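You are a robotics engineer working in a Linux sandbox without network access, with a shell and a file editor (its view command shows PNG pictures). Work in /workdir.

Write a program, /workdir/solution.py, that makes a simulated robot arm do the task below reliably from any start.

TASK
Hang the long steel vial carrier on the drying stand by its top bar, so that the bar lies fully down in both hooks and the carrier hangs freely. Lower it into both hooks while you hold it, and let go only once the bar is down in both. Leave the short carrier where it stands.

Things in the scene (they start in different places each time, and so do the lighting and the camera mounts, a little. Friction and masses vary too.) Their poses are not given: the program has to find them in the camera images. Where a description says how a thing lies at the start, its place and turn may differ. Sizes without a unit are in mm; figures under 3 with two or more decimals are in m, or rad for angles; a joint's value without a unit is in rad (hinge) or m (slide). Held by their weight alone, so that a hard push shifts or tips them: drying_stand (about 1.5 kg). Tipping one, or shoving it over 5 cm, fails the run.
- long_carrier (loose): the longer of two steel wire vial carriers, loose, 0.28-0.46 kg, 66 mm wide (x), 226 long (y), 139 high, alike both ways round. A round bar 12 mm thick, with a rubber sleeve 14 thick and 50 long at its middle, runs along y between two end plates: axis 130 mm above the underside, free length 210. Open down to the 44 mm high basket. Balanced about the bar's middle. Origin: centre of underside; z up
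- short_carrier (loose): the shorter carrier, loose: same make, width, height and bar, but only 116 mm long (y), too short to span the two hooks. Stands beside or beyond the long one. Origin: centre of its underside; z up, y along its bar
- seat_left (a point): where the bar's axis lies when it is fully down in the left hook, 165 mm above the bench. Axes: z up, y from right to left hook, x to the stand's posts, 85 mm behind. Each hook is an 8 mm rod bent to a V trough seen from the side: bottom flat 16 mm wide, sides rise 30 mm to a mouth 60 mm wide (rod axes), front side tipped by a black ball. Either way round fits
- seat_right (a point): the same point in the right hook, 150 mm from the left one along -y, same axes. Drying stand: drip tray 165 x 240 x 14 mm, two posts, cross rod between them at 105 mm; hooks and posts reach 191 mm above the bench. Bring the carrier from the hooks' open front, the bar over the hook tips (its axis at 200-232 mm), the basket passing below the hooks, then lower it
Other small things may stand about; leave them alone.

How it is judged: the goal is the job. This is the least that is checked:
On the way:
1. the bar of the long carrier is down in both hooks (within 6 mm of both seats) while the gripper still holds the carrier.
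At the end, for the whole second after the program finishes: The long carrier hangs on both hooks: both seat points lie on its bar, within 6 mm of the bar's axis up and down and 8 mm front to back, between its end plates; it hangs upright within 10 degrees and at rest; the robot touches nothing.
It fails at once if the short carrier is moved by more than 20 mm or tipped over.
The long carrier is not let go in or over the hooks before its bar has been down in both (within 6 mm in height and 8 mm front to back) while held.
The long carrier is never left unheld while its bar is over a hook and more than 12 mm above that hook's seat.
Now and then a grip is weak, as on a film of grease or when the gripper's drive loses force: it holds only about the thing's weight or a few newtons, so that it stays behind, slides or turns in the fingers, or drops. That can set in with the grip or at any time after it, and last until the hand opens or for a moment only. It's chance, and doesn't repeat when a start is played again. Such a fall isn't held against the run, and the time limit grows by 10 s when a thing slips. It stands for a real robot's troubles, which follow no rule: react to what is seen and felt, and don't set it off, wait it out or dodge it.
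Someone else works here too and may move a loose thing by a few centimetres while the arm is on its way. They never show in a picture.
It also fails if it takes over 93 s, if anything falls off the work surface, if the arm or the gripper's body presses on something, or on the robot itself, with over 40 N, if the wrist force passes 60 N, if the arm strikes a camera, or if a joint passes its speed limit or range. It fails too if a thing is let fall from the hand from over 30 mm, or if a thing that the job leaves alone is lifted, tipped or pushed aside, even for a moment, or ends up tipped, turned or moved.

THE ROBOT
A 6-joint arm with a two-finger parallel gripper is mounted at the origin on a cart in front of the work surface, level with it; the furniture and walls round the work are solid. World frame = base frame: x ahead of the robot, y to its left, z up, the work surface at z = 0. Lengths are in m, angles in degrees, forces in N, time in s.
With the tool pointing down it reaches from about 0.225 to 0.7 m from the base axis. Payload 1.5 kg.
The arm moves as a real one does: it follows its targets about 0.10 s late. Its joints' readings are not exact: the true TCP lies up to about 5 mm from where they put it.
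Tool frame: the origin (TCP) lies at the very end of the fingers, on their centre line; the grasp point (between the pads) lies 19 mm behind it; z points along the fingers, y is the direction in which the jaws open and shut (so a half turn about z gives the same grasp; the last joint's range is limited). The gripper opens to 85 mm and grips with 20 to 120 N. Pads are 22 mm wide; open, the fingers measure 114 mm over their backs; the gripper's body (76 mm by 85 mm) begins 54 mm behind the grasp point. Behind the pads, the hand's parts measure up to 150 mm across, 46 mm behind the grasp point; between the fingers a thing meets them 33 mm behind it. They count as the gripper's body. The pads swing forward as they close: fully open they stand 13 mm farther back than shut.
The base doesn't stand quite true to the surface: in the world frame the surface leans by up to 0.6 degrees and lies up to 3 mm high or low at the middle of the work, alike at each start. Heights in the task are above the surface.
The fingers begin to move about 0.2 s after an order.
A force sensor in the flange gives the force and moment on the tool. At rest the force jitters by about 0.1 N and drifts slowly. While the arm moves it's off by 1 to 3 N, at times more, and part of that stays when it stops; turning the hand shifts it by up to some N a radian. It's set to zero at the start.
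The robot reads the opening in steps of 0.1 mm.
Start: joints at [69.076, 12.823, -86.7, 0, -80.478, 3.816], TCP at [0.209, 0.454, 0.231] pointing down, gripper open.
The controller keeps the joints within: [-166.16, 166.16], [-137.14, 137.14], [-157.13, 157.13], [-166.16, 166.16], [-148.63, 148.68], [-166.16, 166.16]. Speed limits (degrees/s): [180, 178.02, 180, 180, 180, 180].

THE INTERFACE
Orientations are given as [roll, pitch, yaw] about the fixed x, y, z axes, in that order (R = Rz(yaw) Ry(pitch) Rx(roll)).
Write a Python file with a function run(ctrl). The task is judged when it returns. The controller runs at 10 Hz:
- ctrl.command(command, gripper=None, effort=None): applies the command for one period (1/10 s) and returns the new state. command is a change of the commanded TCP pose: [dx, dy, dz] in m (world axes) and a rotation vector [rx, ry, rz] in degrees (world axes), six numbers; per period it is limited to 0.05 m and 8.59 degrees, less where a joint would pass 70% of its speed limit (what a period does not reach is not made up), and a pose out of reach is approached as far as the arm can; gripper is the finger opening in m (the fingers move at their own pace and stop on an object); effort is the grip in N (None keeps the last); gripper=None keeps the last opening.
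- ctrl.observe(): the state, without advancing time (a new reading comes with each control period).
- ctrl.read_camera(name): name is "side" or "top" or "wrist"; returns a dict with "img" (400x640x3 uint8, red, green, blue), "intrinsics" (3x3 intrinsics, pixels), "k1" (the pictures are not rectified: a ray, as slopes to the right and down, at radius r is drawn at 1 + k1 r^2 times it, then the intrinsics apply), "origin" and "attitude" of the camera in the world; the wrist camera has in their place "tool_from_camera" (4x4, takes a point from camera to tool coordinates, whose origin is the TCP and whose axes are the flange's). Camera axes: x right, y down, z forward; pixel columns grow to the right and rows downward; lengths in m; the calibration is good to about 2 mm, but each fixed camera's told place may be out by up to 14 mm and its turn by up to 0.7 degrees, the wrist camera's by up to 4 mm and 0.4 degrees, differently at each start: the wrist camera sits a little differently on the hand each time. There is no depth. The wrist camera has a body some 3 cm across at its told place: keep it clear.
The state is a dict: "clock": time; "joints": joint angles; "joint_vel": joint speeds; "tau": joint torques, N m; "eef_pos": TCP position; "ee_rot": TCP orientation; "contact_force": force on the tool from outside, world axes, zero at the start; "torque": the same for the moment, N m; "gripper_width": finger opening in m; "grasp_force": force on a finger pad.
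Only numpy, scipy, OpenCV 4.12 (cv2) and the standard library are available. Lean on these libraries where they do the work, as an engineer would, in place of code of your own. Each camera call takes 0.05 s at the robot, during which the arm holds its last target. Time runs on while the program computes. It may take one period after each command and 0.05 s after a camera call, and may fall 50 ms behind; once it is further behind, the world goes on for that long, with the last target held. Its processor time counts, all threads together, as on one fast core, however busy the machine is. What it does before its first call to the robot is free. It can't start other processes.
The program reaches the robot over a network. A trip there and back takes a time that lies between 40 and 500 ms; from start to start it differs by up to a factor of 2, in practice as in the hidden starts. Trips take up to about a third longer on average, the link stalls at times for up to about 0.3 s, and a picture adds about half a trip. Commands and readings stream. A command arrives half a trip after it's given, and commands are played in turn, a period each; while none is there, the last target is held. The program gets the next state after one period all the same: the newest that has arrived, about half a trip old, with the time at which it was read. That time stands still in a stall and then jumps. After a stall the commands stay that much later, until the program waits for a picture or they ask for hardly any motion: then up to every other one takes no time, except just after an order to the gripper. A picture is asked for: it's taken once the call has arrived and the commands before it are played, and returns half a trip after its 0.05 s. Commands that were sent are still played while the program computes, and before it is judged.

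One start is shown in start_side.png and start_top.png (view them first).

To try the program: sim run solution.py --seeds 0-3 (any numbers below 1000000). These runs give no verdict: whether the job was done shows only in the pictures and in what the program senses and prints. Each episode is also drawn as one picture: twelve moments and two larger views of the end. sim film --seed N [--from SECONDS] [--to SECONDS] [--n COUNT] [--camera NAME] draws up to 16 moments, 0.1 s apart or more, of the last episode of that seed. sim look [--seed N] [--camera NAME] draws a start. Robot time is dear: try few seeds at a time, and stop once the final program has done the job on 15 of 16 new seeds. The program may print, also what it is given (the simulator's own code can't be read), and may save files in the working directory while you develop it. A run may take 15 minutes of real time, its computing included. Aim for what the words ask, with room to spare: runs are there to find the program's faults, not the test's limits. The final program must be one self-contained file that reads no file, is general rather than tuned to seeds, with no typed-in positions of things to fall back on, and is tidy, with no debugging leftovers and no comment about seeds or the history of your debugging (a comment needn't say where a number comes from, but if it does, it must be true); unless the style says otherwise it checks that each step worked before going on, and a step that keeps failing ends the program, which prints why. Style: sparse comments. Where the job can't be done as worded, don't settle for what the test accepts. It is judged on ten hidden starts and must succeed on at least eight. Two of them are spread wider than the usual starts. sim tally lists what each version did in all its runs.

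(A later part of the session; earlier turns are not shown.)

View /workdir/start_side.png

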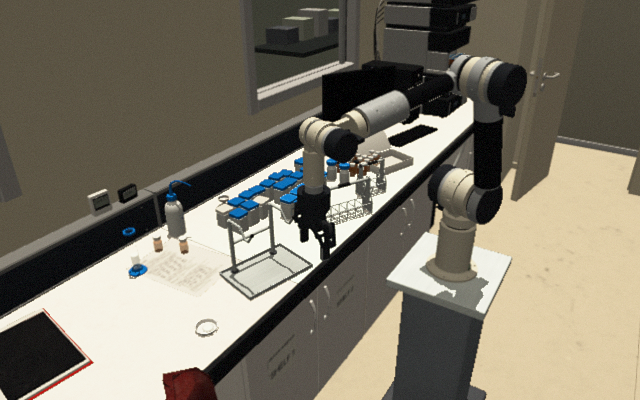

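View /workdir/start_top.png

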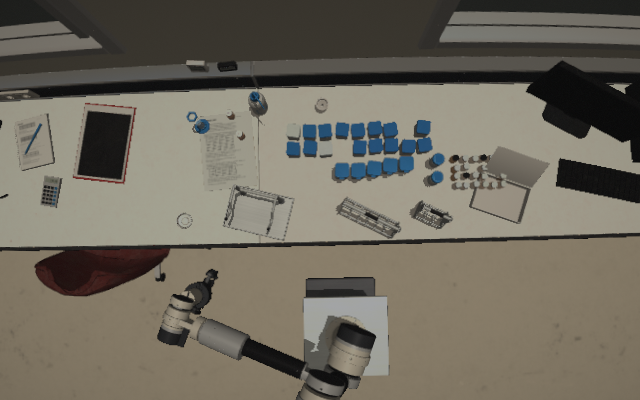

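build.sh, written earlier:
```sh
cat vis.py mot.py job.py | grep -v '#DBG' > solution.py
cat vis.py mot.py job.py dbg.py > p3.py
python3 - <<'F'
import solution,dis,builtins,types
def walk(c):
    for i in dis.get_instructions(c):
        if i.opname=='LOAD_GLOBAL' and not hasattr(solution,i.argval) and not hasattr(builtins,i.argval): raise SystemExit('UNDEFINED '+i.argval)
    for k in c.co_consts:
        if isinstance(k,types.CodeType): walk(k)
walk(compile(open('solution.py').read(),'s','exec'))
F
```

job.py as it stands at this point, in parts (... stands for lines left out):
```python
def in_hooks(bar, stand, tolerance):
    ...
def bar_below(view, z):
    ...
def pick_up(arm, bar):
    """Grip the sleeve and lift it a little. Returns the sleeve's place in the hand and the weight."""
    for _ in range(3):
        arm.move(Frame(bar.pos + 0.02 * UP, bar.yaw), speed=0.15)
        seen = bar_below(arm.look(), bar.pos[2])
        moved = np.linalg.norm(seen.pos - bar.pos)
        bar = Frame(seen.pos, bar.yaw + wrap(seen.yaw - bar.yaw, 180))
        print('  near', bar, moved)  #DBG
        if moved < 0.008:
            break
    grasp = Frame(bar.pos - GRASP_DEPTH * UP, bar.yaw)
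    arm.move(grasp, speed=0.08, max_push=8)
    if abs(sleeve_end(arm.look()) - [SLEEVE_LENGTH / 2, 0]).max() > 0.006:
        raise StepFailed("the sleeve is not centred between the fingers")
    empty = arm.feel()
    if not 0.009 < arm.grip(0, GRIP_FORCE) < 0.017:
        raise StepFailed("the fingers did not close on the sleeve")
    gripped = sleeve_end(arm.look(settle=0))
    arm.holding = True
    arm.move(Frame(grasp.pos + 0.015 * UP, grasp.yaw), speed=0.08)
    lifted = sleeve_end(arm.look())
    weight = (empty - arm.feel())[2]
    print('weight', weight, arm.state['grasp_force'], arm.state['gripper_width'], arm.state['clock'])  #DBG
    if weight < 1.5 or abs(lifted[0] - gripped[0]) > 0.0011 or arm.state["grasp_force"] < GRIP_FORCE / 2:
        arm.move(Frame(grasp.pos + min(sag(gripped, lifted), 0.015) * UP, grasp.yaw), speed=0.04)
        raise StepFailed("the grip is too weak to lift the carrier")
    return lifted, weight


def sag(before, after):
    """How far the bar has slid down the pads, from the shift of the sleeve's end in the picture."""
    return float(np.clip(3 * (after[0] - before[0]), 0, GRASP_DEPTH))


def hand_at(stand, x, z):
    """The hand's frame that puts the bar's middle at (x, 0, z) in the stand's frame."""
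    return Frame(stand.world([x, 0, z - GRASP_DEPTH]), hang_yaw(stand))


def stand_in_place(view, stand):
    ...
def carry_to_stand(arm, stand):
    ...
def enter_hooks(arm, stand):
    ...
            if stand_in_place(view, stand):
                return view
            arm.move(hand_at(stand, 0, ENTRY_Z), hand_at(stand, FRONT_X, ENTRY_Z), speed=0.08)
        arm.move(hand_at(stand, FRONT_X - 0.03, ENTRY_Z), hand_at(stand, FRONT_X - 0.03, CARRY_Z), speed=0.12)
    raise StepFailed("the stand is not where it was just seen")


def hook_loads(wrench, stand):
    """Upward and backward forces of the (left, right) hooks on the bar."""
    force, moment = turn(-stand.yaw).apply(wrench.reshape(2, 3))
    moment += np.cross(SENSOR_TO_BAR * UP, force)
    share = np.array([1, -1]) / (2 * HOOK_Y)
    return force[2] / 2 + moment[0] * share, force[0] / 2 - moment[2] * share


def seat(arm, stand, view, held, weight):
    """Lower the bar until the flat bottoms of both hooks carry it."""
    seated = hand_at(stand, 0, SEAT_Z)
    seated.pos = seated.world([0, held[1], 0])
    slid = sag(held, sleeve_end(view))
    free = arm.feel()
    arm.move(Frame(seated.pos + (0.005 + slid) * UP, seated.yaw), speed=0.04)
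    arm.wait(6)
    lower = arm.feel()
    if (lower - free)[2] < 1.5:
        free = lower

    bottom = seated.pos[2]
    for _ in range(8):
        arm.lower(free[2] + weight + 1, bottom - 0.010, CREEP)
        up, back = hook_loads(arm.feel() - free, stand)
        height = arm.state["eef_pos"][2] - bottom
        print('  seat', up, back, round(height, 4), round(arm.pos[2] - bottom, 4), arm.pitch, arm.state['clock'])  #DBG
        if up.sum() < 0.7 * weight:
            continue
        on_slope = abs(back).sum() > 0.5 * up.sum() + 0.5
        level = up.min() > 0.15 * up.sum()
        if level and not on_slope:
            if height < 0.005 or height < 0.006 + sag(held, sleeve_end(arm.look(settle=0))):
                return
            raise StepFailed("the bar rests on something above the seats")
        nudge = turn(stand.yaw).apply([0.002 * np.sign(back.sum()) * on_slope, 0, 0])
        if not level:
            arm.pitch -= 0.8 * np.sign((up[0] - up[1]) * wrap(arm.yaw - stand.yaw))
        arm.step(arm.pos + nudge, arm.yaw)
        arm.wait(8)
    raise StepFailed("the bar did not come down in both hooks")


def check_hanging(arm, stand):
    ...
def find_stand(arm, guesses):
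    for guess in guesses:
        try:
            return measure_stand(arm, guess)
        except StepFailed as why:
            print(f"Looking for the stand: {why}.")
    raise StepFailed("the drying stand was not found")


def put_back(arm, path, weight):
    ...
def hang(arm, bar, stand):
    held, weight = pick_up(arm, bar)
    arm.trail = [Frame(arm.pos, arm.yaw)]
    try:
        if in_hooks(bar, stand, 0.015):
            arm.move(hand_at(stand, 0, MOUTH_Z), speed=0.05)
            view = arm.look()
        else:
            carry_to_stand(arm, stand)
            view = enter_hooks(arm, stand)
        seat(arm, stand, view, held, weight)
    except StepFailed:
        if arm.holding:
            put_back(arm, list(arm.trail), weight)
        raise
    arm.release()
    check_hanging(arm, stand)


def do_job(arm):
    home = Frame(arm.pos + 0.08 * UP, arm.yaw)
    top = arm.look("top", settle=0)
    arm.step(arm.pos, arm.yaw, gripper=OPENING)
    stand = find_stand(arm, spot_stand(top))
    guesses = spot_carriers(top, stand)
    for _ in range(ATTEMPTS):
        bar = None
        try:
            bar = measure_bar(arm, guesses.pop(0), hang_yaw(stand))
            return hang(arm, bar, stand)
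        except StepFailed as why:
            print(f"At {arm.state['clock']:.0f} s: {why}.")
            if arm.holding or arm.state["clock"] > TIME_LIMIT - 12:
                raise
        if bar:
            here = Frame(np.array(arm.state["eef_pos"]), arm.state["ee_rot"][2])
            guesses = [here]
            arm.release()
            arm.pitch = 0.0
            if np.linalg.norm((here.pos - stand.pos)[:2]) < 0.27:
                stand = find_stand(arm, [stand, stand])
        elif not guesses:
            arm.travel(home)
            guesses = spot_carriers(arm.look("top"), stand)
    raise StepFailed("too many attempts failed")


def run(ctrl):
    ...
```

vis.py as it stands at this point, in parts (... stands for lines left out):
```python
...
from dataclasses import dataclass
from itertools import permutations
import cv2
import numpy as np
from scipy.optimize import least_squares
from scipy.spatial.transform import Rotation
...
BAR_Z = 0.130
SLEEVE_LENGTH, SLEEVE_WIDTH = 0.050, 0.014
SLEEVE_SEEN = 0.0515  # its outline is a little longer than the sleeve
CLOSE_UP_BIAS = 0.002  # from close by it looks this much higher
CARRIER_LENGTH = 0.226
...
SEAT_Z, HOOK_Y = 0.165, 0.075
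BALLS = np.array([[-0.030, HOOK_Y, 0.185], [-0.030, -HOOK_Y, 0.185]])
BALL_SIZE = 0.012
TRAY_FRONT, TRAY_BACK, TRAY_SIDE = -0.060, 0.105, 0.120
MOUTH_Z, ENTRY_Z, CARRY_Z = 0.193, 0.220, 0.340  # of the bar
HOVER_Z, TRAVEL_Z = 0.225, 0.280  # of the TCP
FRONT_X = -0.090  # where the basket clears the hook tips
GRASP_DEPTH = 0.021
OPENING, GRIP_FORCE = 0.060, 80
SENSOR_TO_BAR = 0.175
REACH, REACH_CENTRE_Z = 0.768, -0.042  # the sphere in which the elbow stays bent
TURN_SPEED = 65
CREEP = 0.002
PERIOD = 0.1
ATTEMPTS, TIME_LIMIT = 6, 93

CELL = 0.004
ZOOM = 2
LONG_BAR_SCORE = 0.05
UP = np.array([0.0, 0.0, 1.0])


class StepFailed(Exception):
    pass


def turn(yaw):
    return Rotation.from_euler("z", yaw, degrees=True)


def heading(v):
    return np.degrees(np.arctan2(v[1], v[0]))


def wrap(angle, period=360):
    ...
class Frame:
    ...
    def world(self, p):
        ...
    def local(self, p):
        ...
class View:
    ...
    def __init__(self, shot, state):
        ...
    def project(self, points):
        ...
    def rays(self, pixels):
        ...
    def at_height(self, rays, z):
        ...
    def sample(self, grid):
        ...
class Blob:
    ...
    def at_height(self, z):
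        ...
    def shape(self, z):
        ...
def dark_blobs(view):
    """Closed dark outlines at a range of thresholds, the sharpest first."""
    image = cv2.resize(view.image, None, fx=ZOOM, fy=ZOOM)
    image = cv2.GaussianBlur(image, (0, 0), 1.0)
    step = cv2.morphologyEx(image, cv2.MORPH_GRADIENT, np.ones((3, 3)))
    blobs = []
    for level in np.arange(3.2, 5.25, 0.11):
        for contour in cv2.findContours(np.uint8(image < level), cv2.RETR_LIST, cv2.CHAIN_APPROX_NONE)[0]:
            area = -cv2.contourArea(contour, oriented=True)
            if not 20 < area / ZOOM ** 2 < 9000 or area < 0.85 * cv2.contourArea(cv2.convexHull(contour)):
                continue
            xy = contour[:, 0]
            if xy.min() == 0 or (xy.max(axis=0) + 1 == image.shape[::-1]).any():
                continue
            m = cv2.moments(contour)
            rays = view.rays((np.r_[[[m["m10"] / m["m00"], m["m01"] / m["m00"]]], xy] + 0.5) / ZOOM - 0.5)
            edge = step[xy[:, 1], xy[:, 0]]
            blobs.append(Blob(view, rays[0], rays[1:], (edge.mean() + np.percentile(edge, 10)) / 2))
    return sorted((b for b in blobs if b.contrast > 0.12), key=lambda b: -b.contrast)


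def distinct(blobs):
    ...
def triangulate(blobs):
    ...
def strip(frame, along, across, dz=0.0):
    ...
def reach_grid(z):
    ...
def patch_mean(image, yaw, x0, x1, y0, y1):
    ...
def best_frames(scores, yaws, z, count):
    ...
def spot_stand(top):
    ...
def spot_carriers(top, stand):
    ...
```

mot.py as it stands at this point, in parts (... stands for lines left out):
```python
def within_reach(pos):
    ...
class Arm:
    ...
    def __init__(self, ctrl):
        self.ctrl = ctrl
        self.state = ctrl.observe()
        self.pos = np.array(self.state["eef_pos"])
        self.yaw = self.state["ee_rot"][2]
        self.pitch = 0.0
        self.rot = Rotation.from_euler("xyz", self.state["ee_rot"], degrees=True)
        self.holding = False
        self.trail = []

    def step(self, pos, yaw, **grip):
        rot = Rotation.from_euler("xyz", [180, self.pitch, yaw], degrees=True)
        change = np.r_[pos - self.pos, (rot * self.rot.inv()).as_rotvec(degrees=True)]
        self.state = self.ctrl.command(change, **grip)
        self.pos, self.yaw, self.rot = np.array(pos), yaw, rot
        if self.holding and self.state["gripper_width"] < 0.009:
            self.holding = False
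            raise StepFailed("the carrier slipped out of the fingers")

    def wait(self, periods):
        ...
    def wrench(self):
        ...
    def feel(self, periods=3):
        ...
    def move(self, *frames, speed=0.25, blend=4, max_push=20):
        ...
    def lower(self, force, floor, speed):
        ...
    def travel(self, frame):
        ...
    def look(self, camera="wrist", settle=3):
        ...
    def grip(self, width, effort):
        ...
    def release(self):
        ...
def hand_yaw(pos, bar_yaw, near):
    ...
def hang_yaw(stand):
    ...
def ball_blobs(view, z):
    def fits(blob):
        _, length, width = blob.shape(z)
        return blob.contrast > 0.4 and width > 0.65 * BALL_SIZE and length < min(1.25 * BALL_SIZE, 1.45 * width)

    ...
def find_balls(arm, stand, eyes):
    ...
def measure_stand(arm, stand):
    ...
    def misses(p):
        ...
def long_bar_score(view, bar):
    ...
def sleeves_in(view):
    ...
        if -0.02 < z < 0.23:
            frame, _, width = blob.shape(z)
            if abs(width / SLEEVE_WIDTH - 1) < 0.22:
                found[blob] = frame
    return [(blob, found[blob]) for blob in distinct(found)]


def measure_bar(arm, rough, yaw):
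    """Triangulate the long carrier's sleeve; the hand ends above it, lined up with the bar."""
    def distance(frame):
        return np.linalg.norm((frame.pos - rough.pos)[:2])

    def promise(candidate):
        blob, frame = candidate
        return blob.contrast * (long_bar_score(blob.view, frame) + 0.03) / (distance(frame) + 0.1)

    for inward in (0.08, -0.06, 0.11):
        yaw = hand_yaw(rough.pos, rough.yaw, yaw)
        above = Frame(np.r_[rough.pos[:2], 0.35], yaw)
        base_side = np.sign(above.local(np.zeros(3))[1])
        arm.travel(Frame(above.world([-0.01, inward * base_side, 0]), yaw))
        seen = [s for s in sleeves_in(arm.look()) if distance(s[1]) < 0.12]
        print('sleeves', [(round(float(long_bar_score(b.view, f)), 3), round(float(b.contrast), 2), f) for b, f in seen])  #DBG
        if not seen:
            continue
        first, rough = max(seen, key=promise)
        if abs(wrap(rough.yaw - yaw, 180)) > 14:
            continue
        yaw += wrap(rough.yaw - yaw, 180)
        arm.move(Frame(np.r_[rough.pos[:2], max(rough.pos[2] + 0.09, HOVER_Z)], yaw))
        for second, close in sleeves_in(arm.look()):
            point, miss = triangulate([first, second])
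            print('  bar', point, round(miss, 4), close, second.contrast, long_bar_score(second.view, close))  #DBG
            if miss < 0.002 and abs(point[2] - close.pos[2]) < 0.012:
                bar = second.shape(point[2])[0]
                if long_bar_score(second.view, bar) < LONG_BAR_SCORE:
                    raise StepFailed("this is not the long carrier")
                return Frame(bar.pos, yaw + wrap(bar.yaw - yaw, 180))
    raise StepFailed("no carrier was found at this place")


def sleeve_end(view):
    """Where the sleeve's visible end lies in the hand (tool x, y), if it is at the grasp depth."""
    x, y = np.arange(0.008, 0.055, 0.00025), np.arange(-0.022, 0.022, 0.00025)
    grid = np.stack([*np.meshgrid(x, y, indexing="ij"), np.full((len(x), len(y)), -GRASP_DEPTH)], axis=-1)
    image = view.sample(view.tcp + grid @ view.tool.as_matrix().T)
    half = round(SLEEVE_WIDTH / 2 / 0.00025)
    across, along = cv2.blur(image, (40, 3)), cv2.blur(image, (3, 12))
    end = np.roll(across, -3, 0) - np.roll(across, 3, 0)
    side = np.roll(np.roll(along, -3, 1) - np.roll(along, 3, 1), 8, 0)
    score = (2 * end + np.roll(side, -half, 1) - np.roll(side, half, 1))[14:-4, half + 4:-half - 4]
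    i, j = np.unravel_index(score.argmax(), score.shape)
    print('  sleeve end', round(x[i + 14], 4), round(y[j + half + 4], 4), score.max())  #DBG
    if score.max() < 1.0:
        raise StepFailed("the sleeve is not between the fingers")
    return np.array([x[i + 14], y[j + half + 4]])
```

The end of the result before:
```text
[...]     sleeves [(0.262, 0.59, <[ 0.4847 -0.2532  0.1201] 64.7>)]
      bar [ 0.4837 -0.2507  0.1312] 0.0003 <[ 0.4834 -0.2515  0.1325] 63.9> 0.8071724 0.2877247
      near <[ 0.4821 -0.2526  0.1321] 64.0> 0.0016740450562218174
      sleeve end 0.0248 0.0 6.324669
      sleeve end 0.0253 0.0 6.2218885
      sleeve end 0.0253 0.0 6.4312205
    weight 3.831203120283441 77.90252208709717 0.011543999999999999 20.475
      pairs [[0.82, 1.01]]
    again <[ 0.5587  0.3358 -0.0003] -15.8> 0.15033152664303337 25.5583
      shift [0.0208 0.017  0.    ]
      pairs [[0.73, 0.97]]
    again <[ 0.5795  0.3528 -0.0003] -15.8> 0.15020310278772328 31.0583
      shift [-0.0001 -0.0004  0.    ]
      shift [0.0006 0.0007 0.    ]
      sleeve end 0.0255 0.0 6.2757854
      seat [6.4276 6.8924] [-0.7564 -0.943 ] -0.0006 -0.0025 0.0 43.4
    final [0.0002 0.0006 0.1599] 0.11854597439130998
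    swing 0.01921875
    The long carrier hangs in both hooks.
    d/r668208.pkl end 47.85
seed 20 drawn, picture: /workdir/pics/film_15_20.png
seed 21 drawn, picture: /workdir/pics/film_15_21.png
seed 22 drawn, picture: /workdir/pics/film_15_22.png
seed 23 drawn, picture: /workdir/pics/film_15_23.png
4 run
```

```bash
cd /workdir; f=$(sim film --seed 20 --camera wrist --from 29.5 --to 38 --n 9 | grep -o '/workdir[^ ]*png'); cp $f m2.png; ls -t d | head
```

View /workdir/m2.png

View /workdir/pics/film_15_23.png

```text
r668208.pkl
r817334.pkl
r834671.pkl
r564054.pkl
r794722.pkl
s36.pkl
r017527.pkl
p1.pkl
```

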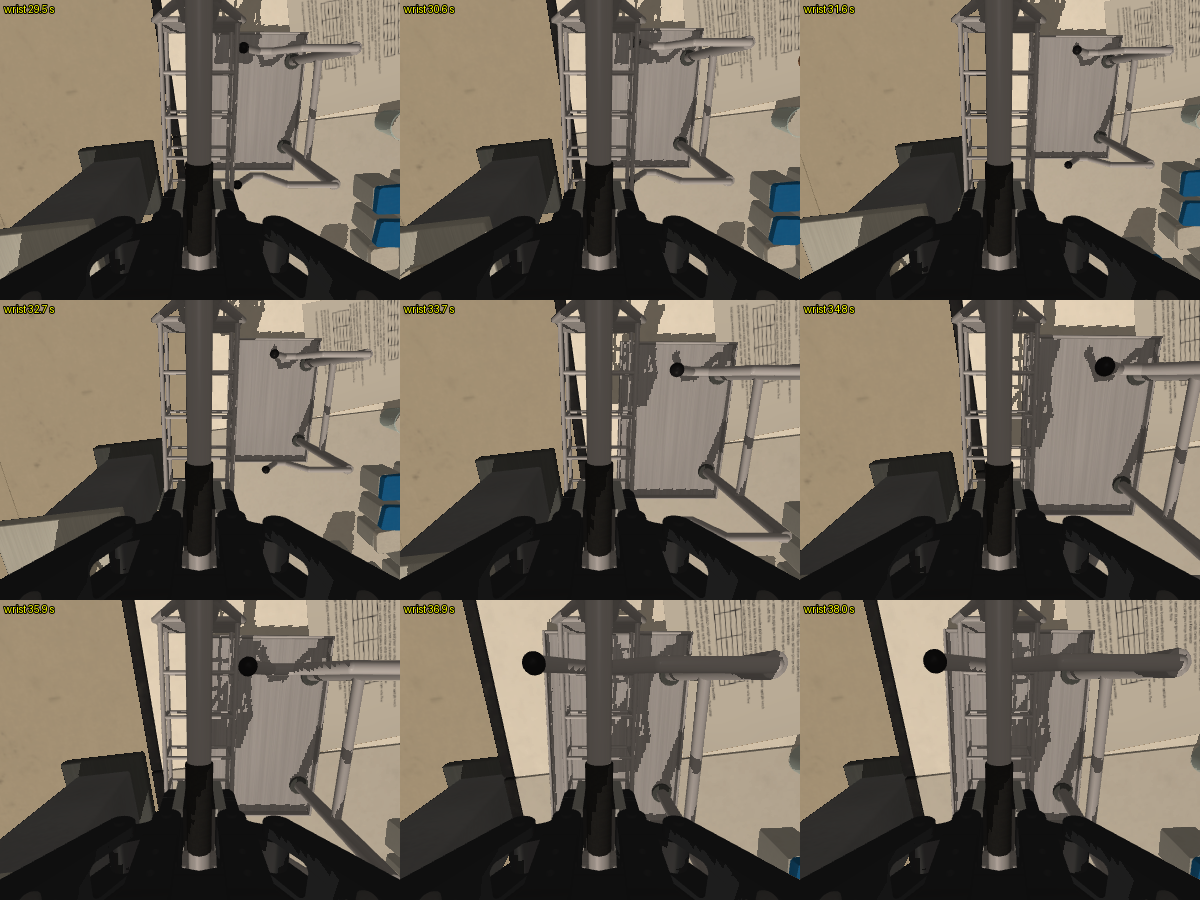

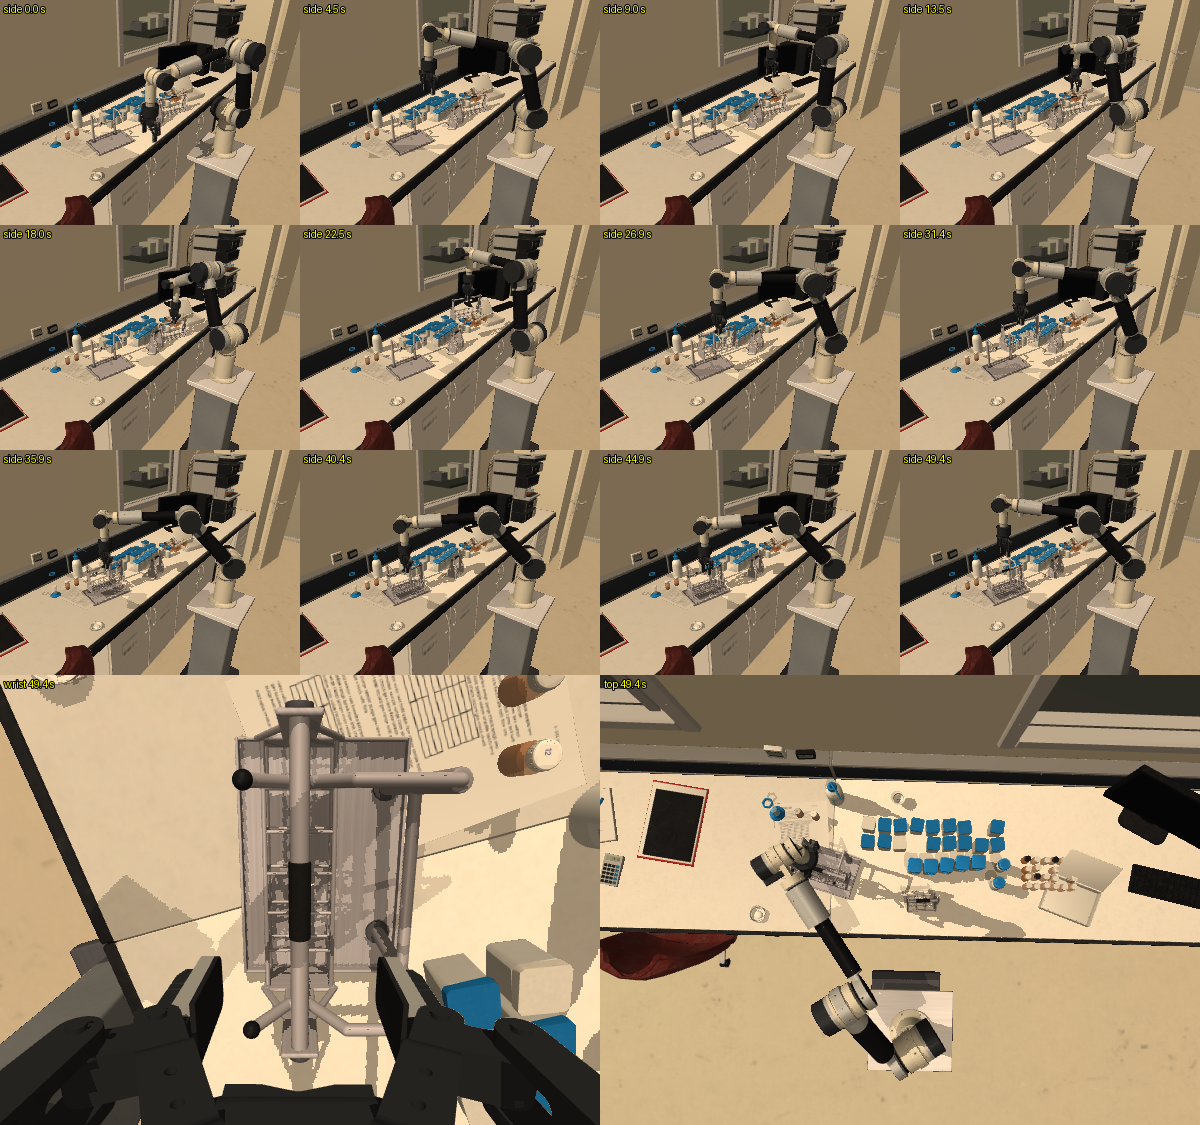

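```bash
cd /workdir; cat > ed.py <<'E'
def cut(s,a,b,new):
    i=s.index(a);j=s.index(b,i);return s[:i]+new+s[j:]
def rep(s,a,b):
    assert a in s,a; return s.replace(a,b)
E
python3 - <<'E'
from ed import *
s=open('job.py').read()
s=cut(s,'def hand_at','def hook_loads','''def hand_at(stand, x, z, y=0.0):
    """The hand's frame that puts the bar's middle at this point of the stand's frame."""
    return Frame(stand.world([x, y, z - GRASP_DEPTH]), hang_yaw(stand))


def track_stand(view, stand):
    """Shift the stand's pose to fit the ball in view; false if the ball is far off or unseen."""
    balls = stand.world(BALLS)
    for blob in ball_blobs(view, balls[0, 2]):
        shift = min(blob.at_height(balls[0, 2]) - balls, key=np.linalg.norm)
        if np.linalg.norm(shift) < 0.05:
            print('  shift', shift, blob.contrast)  #DBG
            stand.pos = stand.pos + shift
            return np.linalg.norm(shift) < 0.006
    return False


def carry_to_stand(arm, stand):
    x, y, z = stand.local(arm.pos)
    if CLEAR_X < x < 0.03 and abs(y) < HOOK_Y + CARRIER_LENGTH / 2 + 0.01:
        arm.move(Frame(stand.world([CLEAR_X, y, z]), arm.yaw), speed=0.08)  # out from under the hooks
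    front = hand_at(stand, FRONT_X, CARRY_Z)
    arm.move(Frame(np.r_[arm.pos[:2], front.pos[2]], arm.yaw), front)


def enter_hooks(arm, stand):
    """Bring the bar over the tips into the hooks' mouths, following the stand if it has been moved."""
    aside = 0.03 * np.sign(stand.pos[1])  # away from the middle of the bench and the short carrier
    arrived = len(arm.trail)
    for _ in range(3):
        pair = find_balls(arm, stand, [[FRONT_X, 0, CARRY_Z - GRASP_DEPTH], [-0.17, 0, 0.38]])
        left, right = (b.at_height(stand.pos[2] + BALLS[0, 2]) for b in pair)
        stand.yaw = wrap(heading(left - right) - 90)
        stand.pos = (left + right) / 2 - turn(stand.yaw).apply(BALLS.mean(axis=0))
        print('again', stand, np.linalg.norm(left - right), arm.state['clock'])  #DBG
        arm.move(*(hand_at(stand, FRONT_X, z, aside) for z in (CARRY_Z, ENTRY_Z)), speed=0.15, max_push=8)
        if track_stand(arm.look(), stand):
            way_in = [hand_at(stand, CLEAR_X, ENTRY_Z), hand_at(stand, 0, ENTRY_Z)]
            arm.move(*way_in, hand_at(stand, 0, MOUTH_Z), speed=0.12, max_push=8)
            view = arm.look()
            if track_stand(view, stand):
                return view
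            arm.move(*way_in[::-1], speed=0.1)
        arm.move(*(hand_at(stand, FRONT_X, z, aside) for z in (ENTRY_Z, CARRY_Z)), speed=0.15)
        del arm.trail[arrived:]
    raise StepFailed("the stand is not where it was just seen")


''')
open('job.py','w').write(s)
s=open('vis.py').read()
s=cut(s,'FRONT_X =','GRASP_DEPTH','CLEAR_X = -0.085  # where the basket clears the hook tips\nFRONT_X = -0.120  # where it clears them even if the stand is moved\n')
s=rep(s,'b.contrast > 0.12','b.contrast > 0.1')
open('vis.py','w').write(s)
s=open('mot.py').read()
s=rep(s,'blob.contrast > 0.4 and ','')
open('mot.py','w').write(s)
E
sh build.sh && sim run p3.py --seeds 20 && sim run p3.py --seeds 43-46 | grep -v -E 'stereo|pairs|near|stand <'
```

```text
seed 20: ran (46.63 s, 1.48 s of it while the program computed)
  peaks (forces smoothed over 0.04 s; joint_speed as a share of its limit): {'wrist_N': 9.03, 'joint_speed': 0.31}; upsets: ['drying_stand was moved 26 mm at 26.0 s']
  printed:
      pairs [[0.81, 0.61]]
    stand <[ 0.492   0.3498 -0.0048] -6.4> 0.0 [0.81, 0.61]
      pairs [[0.49, 0.4]]
    stand <[ 0.4925  0.3501 -0.0042] -6.6> 1.03 [0.49, 0.4]
      stereo [array([0.4726, 0.4287, 0.1752]), array([0.4545, 0.2777, 0.1787])]
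    sleeves [(0.207, 0.46, <[ 0.5149 -0.1703  0.1227] 97.7>)]
      bar [ 0.5127 -0.1691  0.1317] 0.0 <[ 0.5129 -0.1708  0.1292] 97.2> 0.40130603 0.30389228
      near <[ 0.5129 -0.1719  0.1295] 97.3> 0.002783813469296594
      sleeve end 0.0255 -0.0002 4.2184296
      sleeve end 0.0258 -0.0002 4.288158
      sleeve end 0.0258 0.0 4.2903786
    weight 3.37597341457123 77.8780996799469 0.011647999999999999 19.6333
      pairs [[0.56, 0.52]]
    again <[ 0.4939  0.35   -0.0042] -6.5> 0.1512946660216505 24.3917
      shift [-0.021   0.0152  0.    ] 0.67586255
      pairs [[0.57, 0.51]]
    again <[ 0.4724  0.3657 -0.0042] -6.5> 0.15127293352784188 29.7417
      shift [ 0.0005 -0.0006  0.    ] 0.84226847
      shift [-0.0005  0.001   0.    ] 0.33814865
      sleeve end 0.0255 -0.0002 3.839929
      seat [5.4861 5.4673] [-0.4798 -0.5414] 0.0016 -0.0002 0.0 40.9833
    final [-0.0006  0.0003  0.1611] -0.05833941660613107
    swing 0.0021875
    The long carrier hangs in both hooks.
    d/r913317.pkl end 45.0417
seed 20 drawn, picture: /workdir/pics/film_16_20.png
1 run
seed 43: ran (43.03 s, 2.27 s of it while the program computed)
  peaks (forces smoothed over 0.04 s; joint_speed as a share of its limit): {'wrist_N': 11.4, 'joint_speed': 0.42}
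  printed:
    sleeves [(0.417, 0.75, <[ 0.4904 -0.1999  0.1243] 89.5>)]
      bar [ 0.4882 -0.1982  0.1332] 0.0 <[ 0.4882 -0.2002  0.1297] 89.3> 0.74316967 0.62098205
      sleeve end 0.0245 -0.0002 6.674166
      sleeve end 0.0245 -0.0005 6.533437
      sleeve end 0.0245 -0.0005 6.4959936
    weight 3.8438369741955865 77.86419153213501 0.011647999999999999 20.325
    again <[ 0.4553  0.2349 -0.0022] 17.0> 0.1501855847601973 24.6917
      shift [ 0.0004 -0.0012  0.    ] 0.86671096
      shift [-0.0011  0.0003  0.    ] 0.3997274
      sleeve end 0.0245 -0.0005 6.687334
      seat [6.3238 7.945 ] [-1.4319 -1.4361] -0.0003 -0.0024 0.0 36.9583
    final [0.001  0.0006 0.161 ] 0.12271250096260644
    swing 0.00125
    The long carrier hangs in both hooks.
    d/r872169.pkl end 41.5
seed 44: ran (39.04 s, 2.12 s of it while the program computed)
  peaks (forces smoothed over 0.04 s; joint_speed as a share of its limit): {'wrist_N': 7.2, 'joint_speed': 0.4}
  printed:
    sleeves [(0.381, 0.82, <[ 0.4608 -0.2461  0.1268] 64.7>)]
      bar [ 0.4604 -0.244   0.1331] 0.0001 <[ 0.46   -0.2449  0.1326] 64.4> 0.81912583 0.4969111
      sleeve end 0.0245 0.0 7.2630944
      sleeve end 0.0253 -0.003 7.3480654
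      sleeve end 0.0253 -0.003 7.4301057
    weight 4.619211325168492 77.88736581802368 0.011647999999999999 17.65
    again <[ 0.4772  0.3722 -0.0018] 3.3> 0.15058722194755506 22.675
      shift [ 0.0011 -0.0001  0.    ] 0.9829904
      shift [-0.001   0.0007  0.    ] 0.947924
      sleeve end 0.0253 -0.003 6.4679956
      seat [5.727  5.5599] [-0.7239 -0.7025] -0.0003 -0.002 0.0 34.1833
    final [0.0003 0.     0.1609] 0.0962464637343885
    swing 0.007890625
    The long carrier hangs in both hooks.
    d/r891673.pkl end 37.6083
seed 45: ran (41.6 s, 2.24 s of it while the program computed)
  peaks (forces smoothed over 0.04 s; joint_speed as a share of its limit): {'wrist_N': 10.19, 'joint_speed': 0.35}
  printed:
    sleeves [(0.248, 0.68, <[0.4731 0.0781 0.1209] 62.4>)]
      bar [0.473  0.0793 0.1262] 0.0003 <[0.4727 0.0781 0.1261] 62.1> 0.7041774 0.20513996
      sleeve end 0.025 0.0 6.2871656
      sleeve end 0.0248 -0.0007 6.2546206
      sleeve end 0.025 -0.0007 6.1595325
    weight 4.286738164917475 77.82857894897461 0.011751999999999999 19.4083
    again <[ 0.45    0.3659 -0.0042] -0.8> 0.14992933144801085 23.2833
      shift [-0.0009 -0.0013  0.    ] 0.8175934
      shift [0.0003 0.0004 0.    ] 0.842752
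      sleeve end 0.025 -0.0005 5.296398
      seat [6.2128 7.1167] [-1.1075 -1.1991] -0.0011 -0.0032 0.0 35.8917
    final [0.0004 0.0007 0.1613] 0.09595877905228178
    swing 0.0025
    The long carrier hangs in both hooks.
    d/r757996.pkl end 40.0833
seed 46: ran (43.33 s, 1.92 s of it while the program computed)
  peaks (forces smoothed over 0.04 s; joint_speed as a share of its limit): {'wrist_N': 9.72, 'joint_speed': 0.38}
  printed:
    sleeves [(0.248, 0.4, <[ 0.4767 -0.2456  0.1281] 126.2>)]
      bar [ 0.4762 -0.249   0.1379] 0.0001 <[ 0.4737 -0.2459  0.1269] 126.9> 0.4124391 0.40116546
      sleeve end 0.0255 0.001 4.2920213
      sleeve end 0.0255 -0.0007 4.861746
      sleeve end 0.0255 -0.0007 4.206065
    weight 3.1086740160163298 77.83057808876038 0.011751999999999999 21.3167
    again <[ 0.5022  0.3436 -0.0055] 5.0> 0.15048920470635954 26.1917
      shift [ 0.0018 -0.0018  0.    ] 0.8357508
      shift [-0.0021  0.0002  0.    ] 0.44804072
      sleeve end 0.0255 -0.0005 4.3139577
      seat [6.707  5.6998] [-0.9652 -0.8753] 0.0007 -0.0014 0.0 37.775
    final [-0.0003  0.0027  0.1641] 0.44244295926579014
    swing 7.8125e-05
    The long carrier hangs in both hooks.
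    d/r495446.pkl end 41.7833
seed 43 drawn, picture: /workdir/pics/film_20_43.png
seed 44 drawn, picture: /workdir/pics/film_20_44.png
seed 45 drawn, picture: /workdir/pics/film_20_45.png
seed 46 drawn, picture: /workdir/pics/film_20_46.png
4 run
```

```bash
cd /workdir; python3 - <<'E'
from ed import *
s=open('mot.py').read()
s=rep(s,'''abs(point[2] - close.pos[2]) < 0.012:
                bar = second.shape(point[2])[0]
''','''abs(point[2] - close.pos[2]) < 0.025:
''').replace('miss < 0.002','miss < 0.003')
a=s.index('def measure_bar');b=s.index('def sleeve_end');s=s[:a]+s[a:b].replace('close','bar').replace("Triangulate the long carrier's sleeve;","Find the long carrier's sleeve in two views;")+s[b:]
open('mot.py','w').write(s)
E
sh build.sh; cat > inj.py <<'E'

_run2 = run
def run(ctrl):
    S = dict(n=0, done=False, t=None, high=False)
    class Inj:
        def observe(s): return ctrl.observe()
        def read_camera(s, n): return ctrl.read_camera(n)
        def command(s, c, **k):
            st = ctrl.observe(); p = st['eef_pos']; held = st['grasp_force'] > 30
            S['high'] |= held and p[2] > .3
            if MODE != 'none' and k.get('gripper') == 0 and S['n'] == 0 and MODE == 'mouth':
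                S['n'] = 1; k['gripper'] = .0148
            hit = dict(mouth=S['high'] and p[2] < .175, rise=p[2] > .16, front=S['high'] and p[2] < .2, transit=S['high'] and p[1] > -.02)[MODE]
            if held and hit and not S['done']:
                S['done'] = True; S['t'] = 0; k['gripper'] = .017; print('INJECT', st['clock'])
            elif S['t'] is not None:
                S['t'] += 1
                if S['t'] == 4: k['gripper'] = 0; S['t'] = None
            return ctrl.command(c, **k)
    _run2(Inj())
E
for m in mouth:44 transit:34 front:22; do (cat p3.py inj.py; echo "MODE='${m%:*}'") > i_${m%:*}.py; sim run i_${m%:*}.py --seeds ${m#*:} | grep -v -E 'stereo|pairs|near'; done
```

```text
seed 44: ran (19.47 s, 1.69 s of it while the program computed)
  peaks (forces smoothed over 0.04 s; joint_speed as a share of its limit): {'wrist_N': 1.97, 'joint_speed': 0.4}
  printed:
    stand <[ 0.4764  0.3716 -0.0018] 3.3> 0.0 [0.91, 0.92]
    stand <[ 0.4768  0.3719 -0.0017] 3.2> 0.82 [0.92, 1.02]
    sleeves [(0.379, 0.8, <[ 0.4608 -0.2464  0.1259] 64.8>)]
      bar [ 0.4605 -0.2443  0.1323] 0.0 <[ 0.46   -0.2451  0.1321] 64.3> 0.786754 0.49279866
      sleeve end 0.024 0.0 7.1936307
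      sleeve end 0.0248 -0.0025 7.2351794
      sleeve end 0.0298 -0.0015 5.056547
    weight 1.1084901571848018 0.3964395448565483 0.014768 17.4083
    At 18 s: the grip is too weak to lift the carrier.
    Giving up: the grip is too weak to lift the carrier.
    d/r891673.pkl end 17.8333
seed 44 drawn, picture: /workdir/pics/film_21_44.png
1 run
seed 34: ran (59.92 s, 2.32 s of it while the program computed)
  peaks (forces smoothed over 0.04 s; joint_speed as a share of its limit): {'wrist_N': 8.53, 'joint_speed': 0.32}
  printed:
    stand <[ 0.5349  0.313  -0.0043] -3.0> 0.0 [0.95, 1.01]
    stand <[ 0.5349  0.3131 -0.0037] -3.0> 0.39 [0.92, 1.0]
    sleeves [(0.316, 0.75, <[ 0.4593 -0.0808  0.1233] 63.9>)]
      bar [ 0.4594 -0.0805  0.1266] 0.0008 <[ 0.4595 -0.0815  0.1291] 63.1> 0.76585615 0.4947618
      sleeve end 0.0248 0.0 6.3383727
      sleeve end 0.0245 -0.002 6.64571
      sleeve end 0.0245 -0.0022 6.322635
    weight 3.285621420812057 77.85601258277893 0.011751999999999999 18.325
    INJECT 20.125
    At 21 s: the carrier slipped out of the fingers.
    stand <[ 0.5358  0.3139 -0.0026] -3.0> 0.0 [1.0, 0.97]
    stand <[ 0.5356  0.3137 -0.0022] -3.0> 0.27 [0.92, 0.97]
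    sleeves [(0.17, 0.62, <[0.4215 0.2348 0.116 ] 101.5>)]
    sleeves [(0.394, 0.58, <[0.4198 0.2373 0.1169] 101.2>)]
      bar [0.4203 0.2385 0.1222] 0.0003 <[0.4201 0.2384 0.1265] 101.5> 0.7422757 0.30982
      sleeve end 0.0245 0.0 6.7219124
      sleeve end 0.0248 -0.002 6.604124
      sleeve end 0.0248 -0.002 6.6905622
    weight 3.5189499166189266 77.8510057926178 0.011751999999999999 39.4333
    again <[ 0.5356  0.3135 -0.0022] -3.0> 0.1497345117010477 42.325
      shift [-0.0006 -0.001   0.    ] 0.88834053
      shift [0.0004 0.0002 0.    ] 0.92902994
      sleeve end 0.0248 -0.0022 5.7447214
      seat [6.3538 5.3606] [-0.7207 -0.7106] -0.0014 -0.0032 0.0 54.6083
    final [0.0001 0.0007 0.1605] 0.17510163726052497
    swing 0.002578125
    The long carrier hangs in both hooks.
    d/r778454.pkl end 58.4333
seed 34 drawn, picture: /workdir/pics/film_22_34.png
1 run
seed 22: ran (48.83 s, 2.5 s of it while the program computed)
  peaks (forces smoothed over 0.04 s; joint_speed as a share of its limit): {'wrist_N': 8.43, 'joint_speed': 0.37}
  printed:
    stand <[ 0.5524  0.3803 -0.0063] 2.7> 0.0 [1.0, 0.98]
    stand <[ 0.5524  0.3801 -0.0056] 2.7> 0.59 [0.9, 1.04]
    sleeves [(0.31, 0.8, <[ 0.4452 -0.0922  0.1174] 120.1>)]
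      bar [ 0.4413 -0.0919  0.1315] 0.0004 <[ 0.4429 -0.0945  0.1254] 120.3> 0.82043266 0.3364304
      sleeve end 0.0248 0.0 7.2228384
      sleeve end 0.0248 0.0003 7.2070303
      sleeve end 0.025 0.0003 6.644482
    weight 4.124042714882436 77.81567931175232 0.011751999999999999 20.125
    again <[ 0.5531  0.3801 -0.0056] 2.6> 0.15036197210405608 24.6167
      shift [-0.0005 -0.0015  0.    ] 0.95045084
    INJECT 27.175
    At 29 s: the carrier slipped out of the fingers.
    stand <[ 0.5515  0.3801 -0.0062] 2.7> 0.0 [0.93, 1.02]
    stand <[ 0.5522  0.3799 -0.0063] 2.7> 0.72 [0.92, 1.06]
    sleeves [(0.279, 0.77, <[0.4444 0.3684 0.1184] 95.2>)]
      bar [0.4444 0.3696 0.1245] 0.0007 <[0.4452 0.3677 0.1224] 95.2> 0.8067564 0.24603161
      sleeve end 0.0248 0.0 6.8314524
      sleeve end 0.0248 0.0003 6.725359
      sleeve end 0.027 0.0 6.5728574
    weight 3.7809998273122227 47.37014651298523 0.012376 46.375
    At 47 s: the grip is too weak to lift the carrier.
    Giving up: the grip is too weak to lift the carrier.
    d/r817334.pkl end 47.025
seed 22 drawn, picture: /workdir/pics/film_23_22.png
1 run
```

```bash
cd /workdir; python3 -c "
import pickle,numpy as np,cv2
np.set_printoptions(precision=3,suppress=True,linewidth=150)
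D,L=pickle.load(open('d/r817334.pkl','rb'))
for c,k,s in L:
  if 42.5<s['clock']: print('%.2f'%s['clock'],s['eef_pos'],s['contact_force'],round(s['gripper_width'],4),round(s['grasp_force'],1),k)
C=[d['img'][...,::-1] for d in D[-8:]]
cv2.imwrite('m.png',np.vstack([np.hstack(C[1:4]),np.hstack(C[5:])]))"
```

View /workdir/m.png

```text
42.58 [0.446 0.367 0.104] [ 0.974 -1.197  0.508] 0.06 0.0 {'gripper': 0, 'effort': 80}
42.67 [0.446 0.367 0.104] [ 0.995 -0.817  0.366] 0.06 0.0 {}
42.77 [0.446 0.367 0.104] [ 1.014 -1.141  0.654] 0.06 0.0 {}
42.83 [0.446 0.367 0.104] [ 1.218 -0.731  0.669] 0.06 0.0 {}
42.93 [0.446 0.367 0.104] [ 0.755 -1.331  0.534] 0.06 0.0 {}
43.09 [0.446 0.367 0.104] [ 1.068 -0.977  0.814] 0.06 0.0 {}
43.19 [0.446 0.367 0.104] [ 1.01  -1.049  0.375] 0.0586 0.0 {}
43.19 [0.446 0.367 0.104] [ 1.01  -1.049  0.375] 0.0586 0.0 {}
43.29 [0.446 0.367 0.104] [ 1.257 -1.032  0.293] 0.0443 0.0 {}
43.42 [0.446 0.367 0.104] [ 0.857 -1.087  0.285] 0.0242 0.0 {}
43.52 [0.446 0.367 0.104] [-0.219 -0.296  9.948] 0.0119 77.8 {}
43.65 [0.446 0.367 0.104] [ 0.184 -0.466  7.668] 0.0119 77.8 {}
43.75 [0.446 0.367 0.104] [ 0.294 -0.211  7.084] 0.0119 77.8 {}
44.58 [0.446 0.367 0.104] [1.116 0.031 3.6  ] 0.0125 48.7 {}
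44.68 [0.446 0.367 0.104] [0.879 0.137 3.481] 0.0125 48.7 {}
44.79 [0.446 0.367 0.104] [1.224 0.168 3.841] 0.0125 48.7 {}
44.89 [0.446 0.367 0.104] [1.019 0.061 3.594] 0.0125 48.7 {}
44.93 [0.446 0.367 0.104] [1.158 0.389 3.3  ] 0.0125 48.7 {}
45.03 [0.446 0.367 0.104] [0.769 0.123 3.896] 0.0125 48.7 {}
45.18 [0.446 0.367 0.104] [1.756 0.59  3.234] 0.0125 48.7 {}
45.28 [0.444 0.365 0.105] [-0.144 -0.521 -4.033] 0.0125 47.9 {}
46.24 [0.446 0.367 0.119] [ 0.326 -0.371 -3.295] 0.0124 47.4 {}
46.27 [0.446 0.367 0.119] [ 0.636 -0.406 -3.381] 0.0124 47.4 {}
46.38 [0.446 0.367 0.119] [ 0.414 -0.263 -3.587] 0.0124 47.4 {}
46.50 [0.446 0.367 0.119] [ 0.31  -0.342 -3.392] 0.0124 47.4 {}
46.60 [0.446 0.367 0.119] [ 0.43  -0.761 -3.444] 0.0124 47.4 {}
46.73 [0.446 0.367 0.119] [ 0.302 -0.368 -3.459] 0.0124 47.4 {}
46.85 [0.446 0.367 0.119] [ 0.361 -0.803 -3.388] 0.0124 47.4 {}
46.95 [0.446 0.367 0.119] [ 0.297 -0.477 -3.385] 0.0124 47.4 {}
47.02 [0.446 0.367 0.119] [ 0.715 -0.585 -3.725] 0.0124 47.4 {}
```

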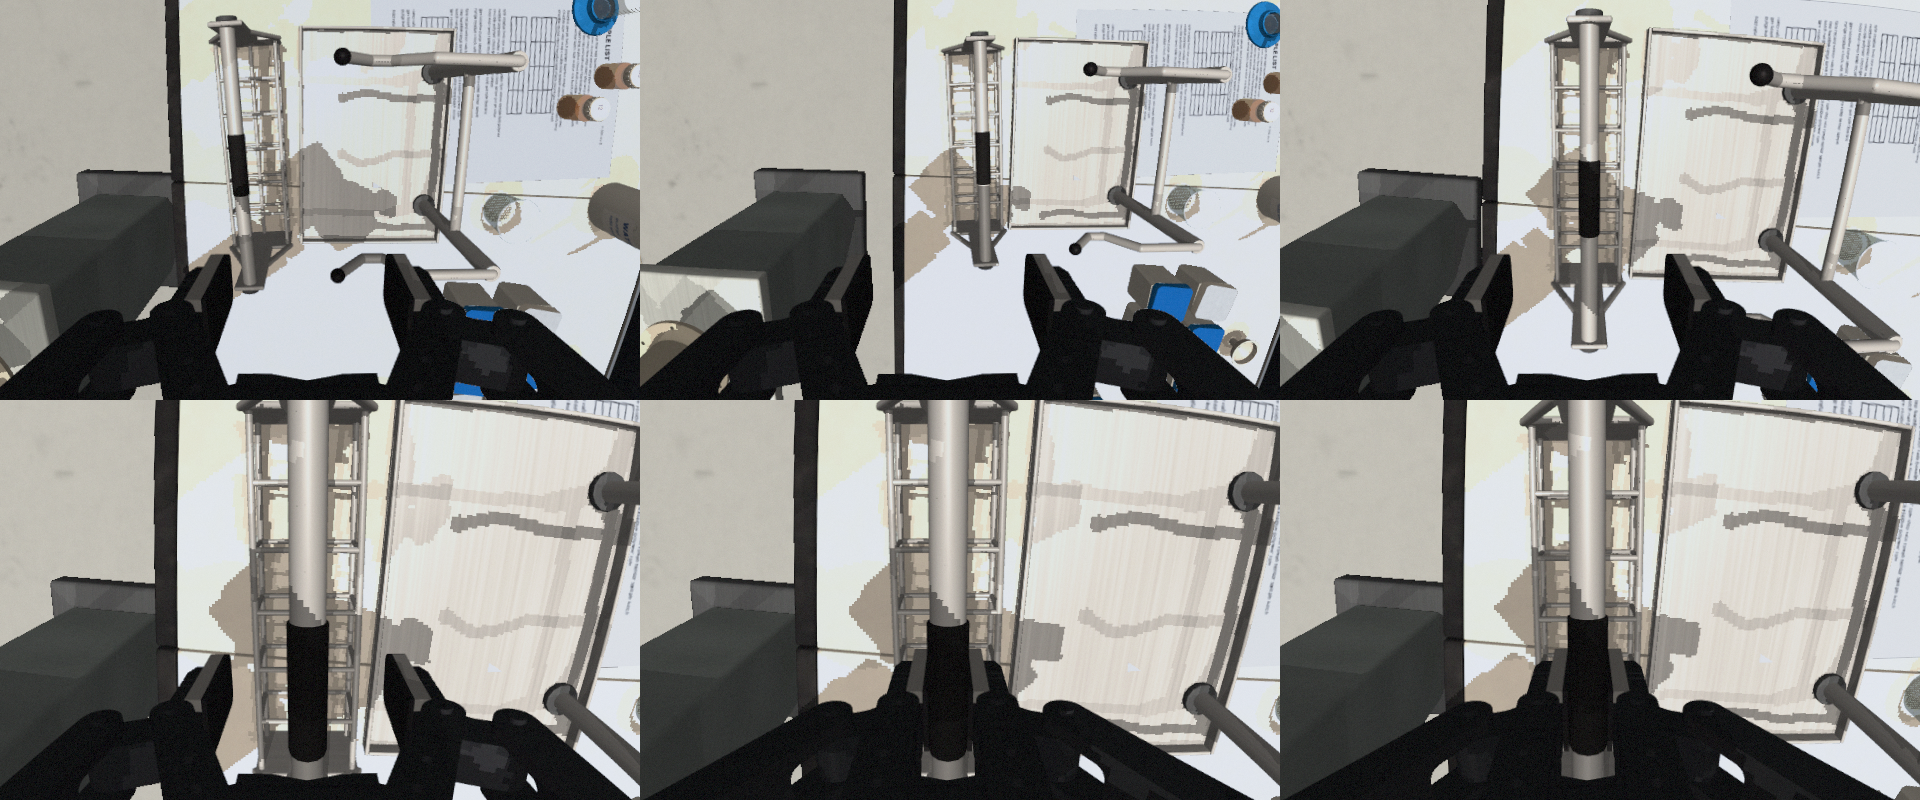

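```bash
cd /workdir; python3 - <<'E'
from ed import *
s=open('job.py').read()
s=rep(s,''' or arm.state["grasp_force"] < GRIP_FORCE / 2:''',''' or arm.weakened:''')
s=rep(s,'''speed=0.04)
        raise StepFailed("the grip is too weak to lift the carrier")''','''speed=0.04)
        arm.wait(2)
        arm.release()
        raise StepFailed("the grip is weak")''')
s=rep(s,'    arm.holding = True\n','    arm.holding, arm.weakened = True, False\n')
s=rep(s,'def enter_hooks(arm, stand)','def enter_hooks(arm, stand, held)');s=rep(s,'= enter_hooks(arm, stand)','= enter_hooks(arm, stand, held)')
s=rep(s,'''        if track_stand(arm.look(), stand):
            way_in = [hand_at(stand, CLEAR_X, ENTRY_Z), hand_at(stand, 0, ENTRY_Z)]
''','''        view = arm.look()
        if track_stand(view, stand):
            slid = sag(held, sleeve_end(view))
            way_in = [hand_at(stand, x, ENTRY_Z + slid / 2) for x in (CLEAR_X, 0)]
''')
s=rep(s,'''    slid = sag(held, sleeve_end(view))
    free = arm.feel()
    arm.move(Frame(seated.pos + (0.005 + slid) * UP''','''    end = sleeve_end(view)
    slid = sag(held, end)
    margin = 0.012 if arm.weakened or abs(end[0] - held[0]) > 0.0006 else 0.006
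    free = arm.feel()
    arm.move(Frame(seated.pos + (margin + slid) * UP''')
s=rep(s,'''            arm.pitch -= 0.8 * np.sign(''','''            tilt = np.clip(0.8 * np.degrees((height - slid) / HOOK_Y), 0.7, 3)
            arm.pitch -= tilt * np.sign(''')
s=rep(s,'''            return hang(arm, bar, stand)
''','''            if bar.pos[2] < stand.pos[2] + BAR_Z - 0.035:
                raise Hopeless("the carrier has fallen on its side")
            return hang(arm, bar, stand)
''')
s=rep(s,'''    except StepFailed as why:
        print(f"Giving''','''    except (StepFailed, Hopeless) as why:
        print(f"Giving''')
open('job.py','w').write(s)
s=open('mot.py').read()
s=rep(s,'''        self.holding = False
        self.trail''','''        self.holding = self.weakened = False
        self.trail''')
s=rep(s,'''        if self.holding and self.state["gripper_w''','''        self.weakened |= self.holding and self.state["grasp_force"] < 0.8 * GRIP_FORCE
        if self.holding and self.state["gripper_w''')
s=rep(s,'< 0.12]','< 0.15]')
open('mot.py','w').write(s)
s=open('vis.py').read()
s=rep(s,'''class StepFailed(Exception):
    pass
''','''class StepFailed(Exception):
    """A step went wrong and may be tried again."""


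class Hopeless(Exception):
    """Trying again would not help."""
''')
open('vis.py','w').write(s)
E
sh build.sh; (cat p3.py inj.py; echo "MODE='mouth'") > i_mouth.py; cat p3.py - > i_tilt.py <<'E'

_g=Arm.grip;_c=carry_to_stand;_s=seat
def grip(self,w,e):
    if w==0: self.pitch=3.0; self.wait(5)
    return _g(self,w,e)
Arm.grip=grip
def carry_to_stand(arm,stand):
    arm.pitch=0.0; _c(arm,stand)
def seat(arm,stand,view,held,weight):
    _s(arm,Frame(stand.world([.005,0,0]),stand.yaw),view,held,weight)
E
sim run i_mouth.py --seeds 44 | grep -v -E 'stereo|pairs|near|stand <'; sim run i_tilt.py --seeds 45 | grep -v -E 'stereo|pairs|near|stand <'
```

```text
seed 44: stopped at 40.91 s: the force at the wrist passed 60 N (40.91 s, 2.11 s of it while the program computed)
  peaks (forces smoothed over 0.04 s; joint_speed as a share of its limit): {'wrist_N': 60.06, 'joint_speed': 0.4}
  printed:
    sleeves [(0.389, 0.8, <[ 0.4607 -0.2462  0.1265] 64.8>)]
      bar [ 0.4605 -0.2442  0.1323] 0.0 <[ 0.4601 -0.245   0.1324] 64.3> 0.8140985 0.49583712
      sleeve end 0.024 0.0 7.2266364
      sleeve end 0.0248 -0.0025 7.1899824
      sleeve end 0.0298 -0.0015 5.1254826
    weight 1.0397604538176637 0.3928669821470976 0.014768 17.4083
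    At 19 s: the grip is weak.
    sleeves [(0.27, 0.75, <[ 0.4608 -0.2457  0.1261] 64.7>)]
      bar [ 0.4606 -0.2447  0.1294] 0.0003 <[ 0.4607 -0.2448  0.1337] 64.2> 0.8025857 0.5193044
      sleeve end 0.0248 0.0 7.351193
      sleeve end 0.025 -0.003 7.172924
      sleeve end 0.025 -0.003 7.2369633
    weight 5.071574861868513 77.92333245277405 0.011647999999999999 29.7167
    again <[ 0.4774  0.3723 -0.0017] 3.2> 0.1508489999812091 34.525
      shift [-0.0001 -0.0004  0.    ] 0.95596933
      sleeve end 0.025 -0.003 7.2149725
      shift [-0.0001  0.0009  0.    ] 0.97876585
      sleeve end 0.025 -0.003 6.5717673
    INJECT 39.5083
    At 41 s: the carrier slipped out of the fingers.
seed 44 drawn, picture: /workdir/pics/film_24_44.png
1 run
seed 45: ran (58.87 s, 2.13 s of it while the program computed)
  peaks (forces smoothed over 0.04 s; joint_speed as a share of its limit): {'wrist_N': 17.51, 'joint_speed': 0.35}
  printed:
    sleeves [(0.224, 0.7, <[0.4727 0.0779 0.1205] 62.3>)]
      bar [0.4728 0.0789 0.1243] 0.0003 <[0.4726 0.0781 0.1259] 62.1> 0.7001155 0.18763551
      sleeve end 0.0248 0.0003 6.24143
      sleeve end 0.0228 -0.0007 5.264971
      sleeve end 0.029 0.0003 4.662645
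    weight 1.602106867211127 11.437710374593735 0.013415999999999999 20.2583
    At 22 s: the grip is weak.
    sleeves [(0.293, 0.68, <[0.4729 0.0782 0.1208] 62.7>)]
      bar [0.4726 0.0793 0.1256] 0.0005 <[0.4724 0.0782 0.1268] 62.1> 0.7193068 0.21621387
      sleeve end 0.025 0.0 6.25751
      sleeve end 0.0225 -0.0007 5.328977
      sleeve end 0.0225 -0.0007 5.613742
    weight 4.315972006019441 77.81531810760498 0.011855999999999998 35.4167
    again <[ 0.4498  0.3657 -0.0043] -0.8> 0.14984749671796208 39.3167
      shift [-0.0011 -0.0014  0.    ] 0.80087394
      sleeve end 0.0225 -0.0007 5.0941124
      shift [0.0007 0.0007 0.    ] 0.8427156
      sleeve end 0.0225 -0.0007 5.3547754
      seat [2.6816 6.7483] [-2.1333 -4.3164] -0.0002 -0.0014 0.0 51.35
      seat [ 6.0633 12.5266] [-4.4686 -3.5527] -0.0017 -0.0014 0.0 53.1583
    final [ 0.0036 -0.0009  0.1621] 0.383020342925974
    swing 0.0015625
    The long carrier hangs in both hooks.
    d/r757996.pkl end 57.3333
seed 45 drawn, picture: /workdir/pics/film_25_45.png
1 run
```

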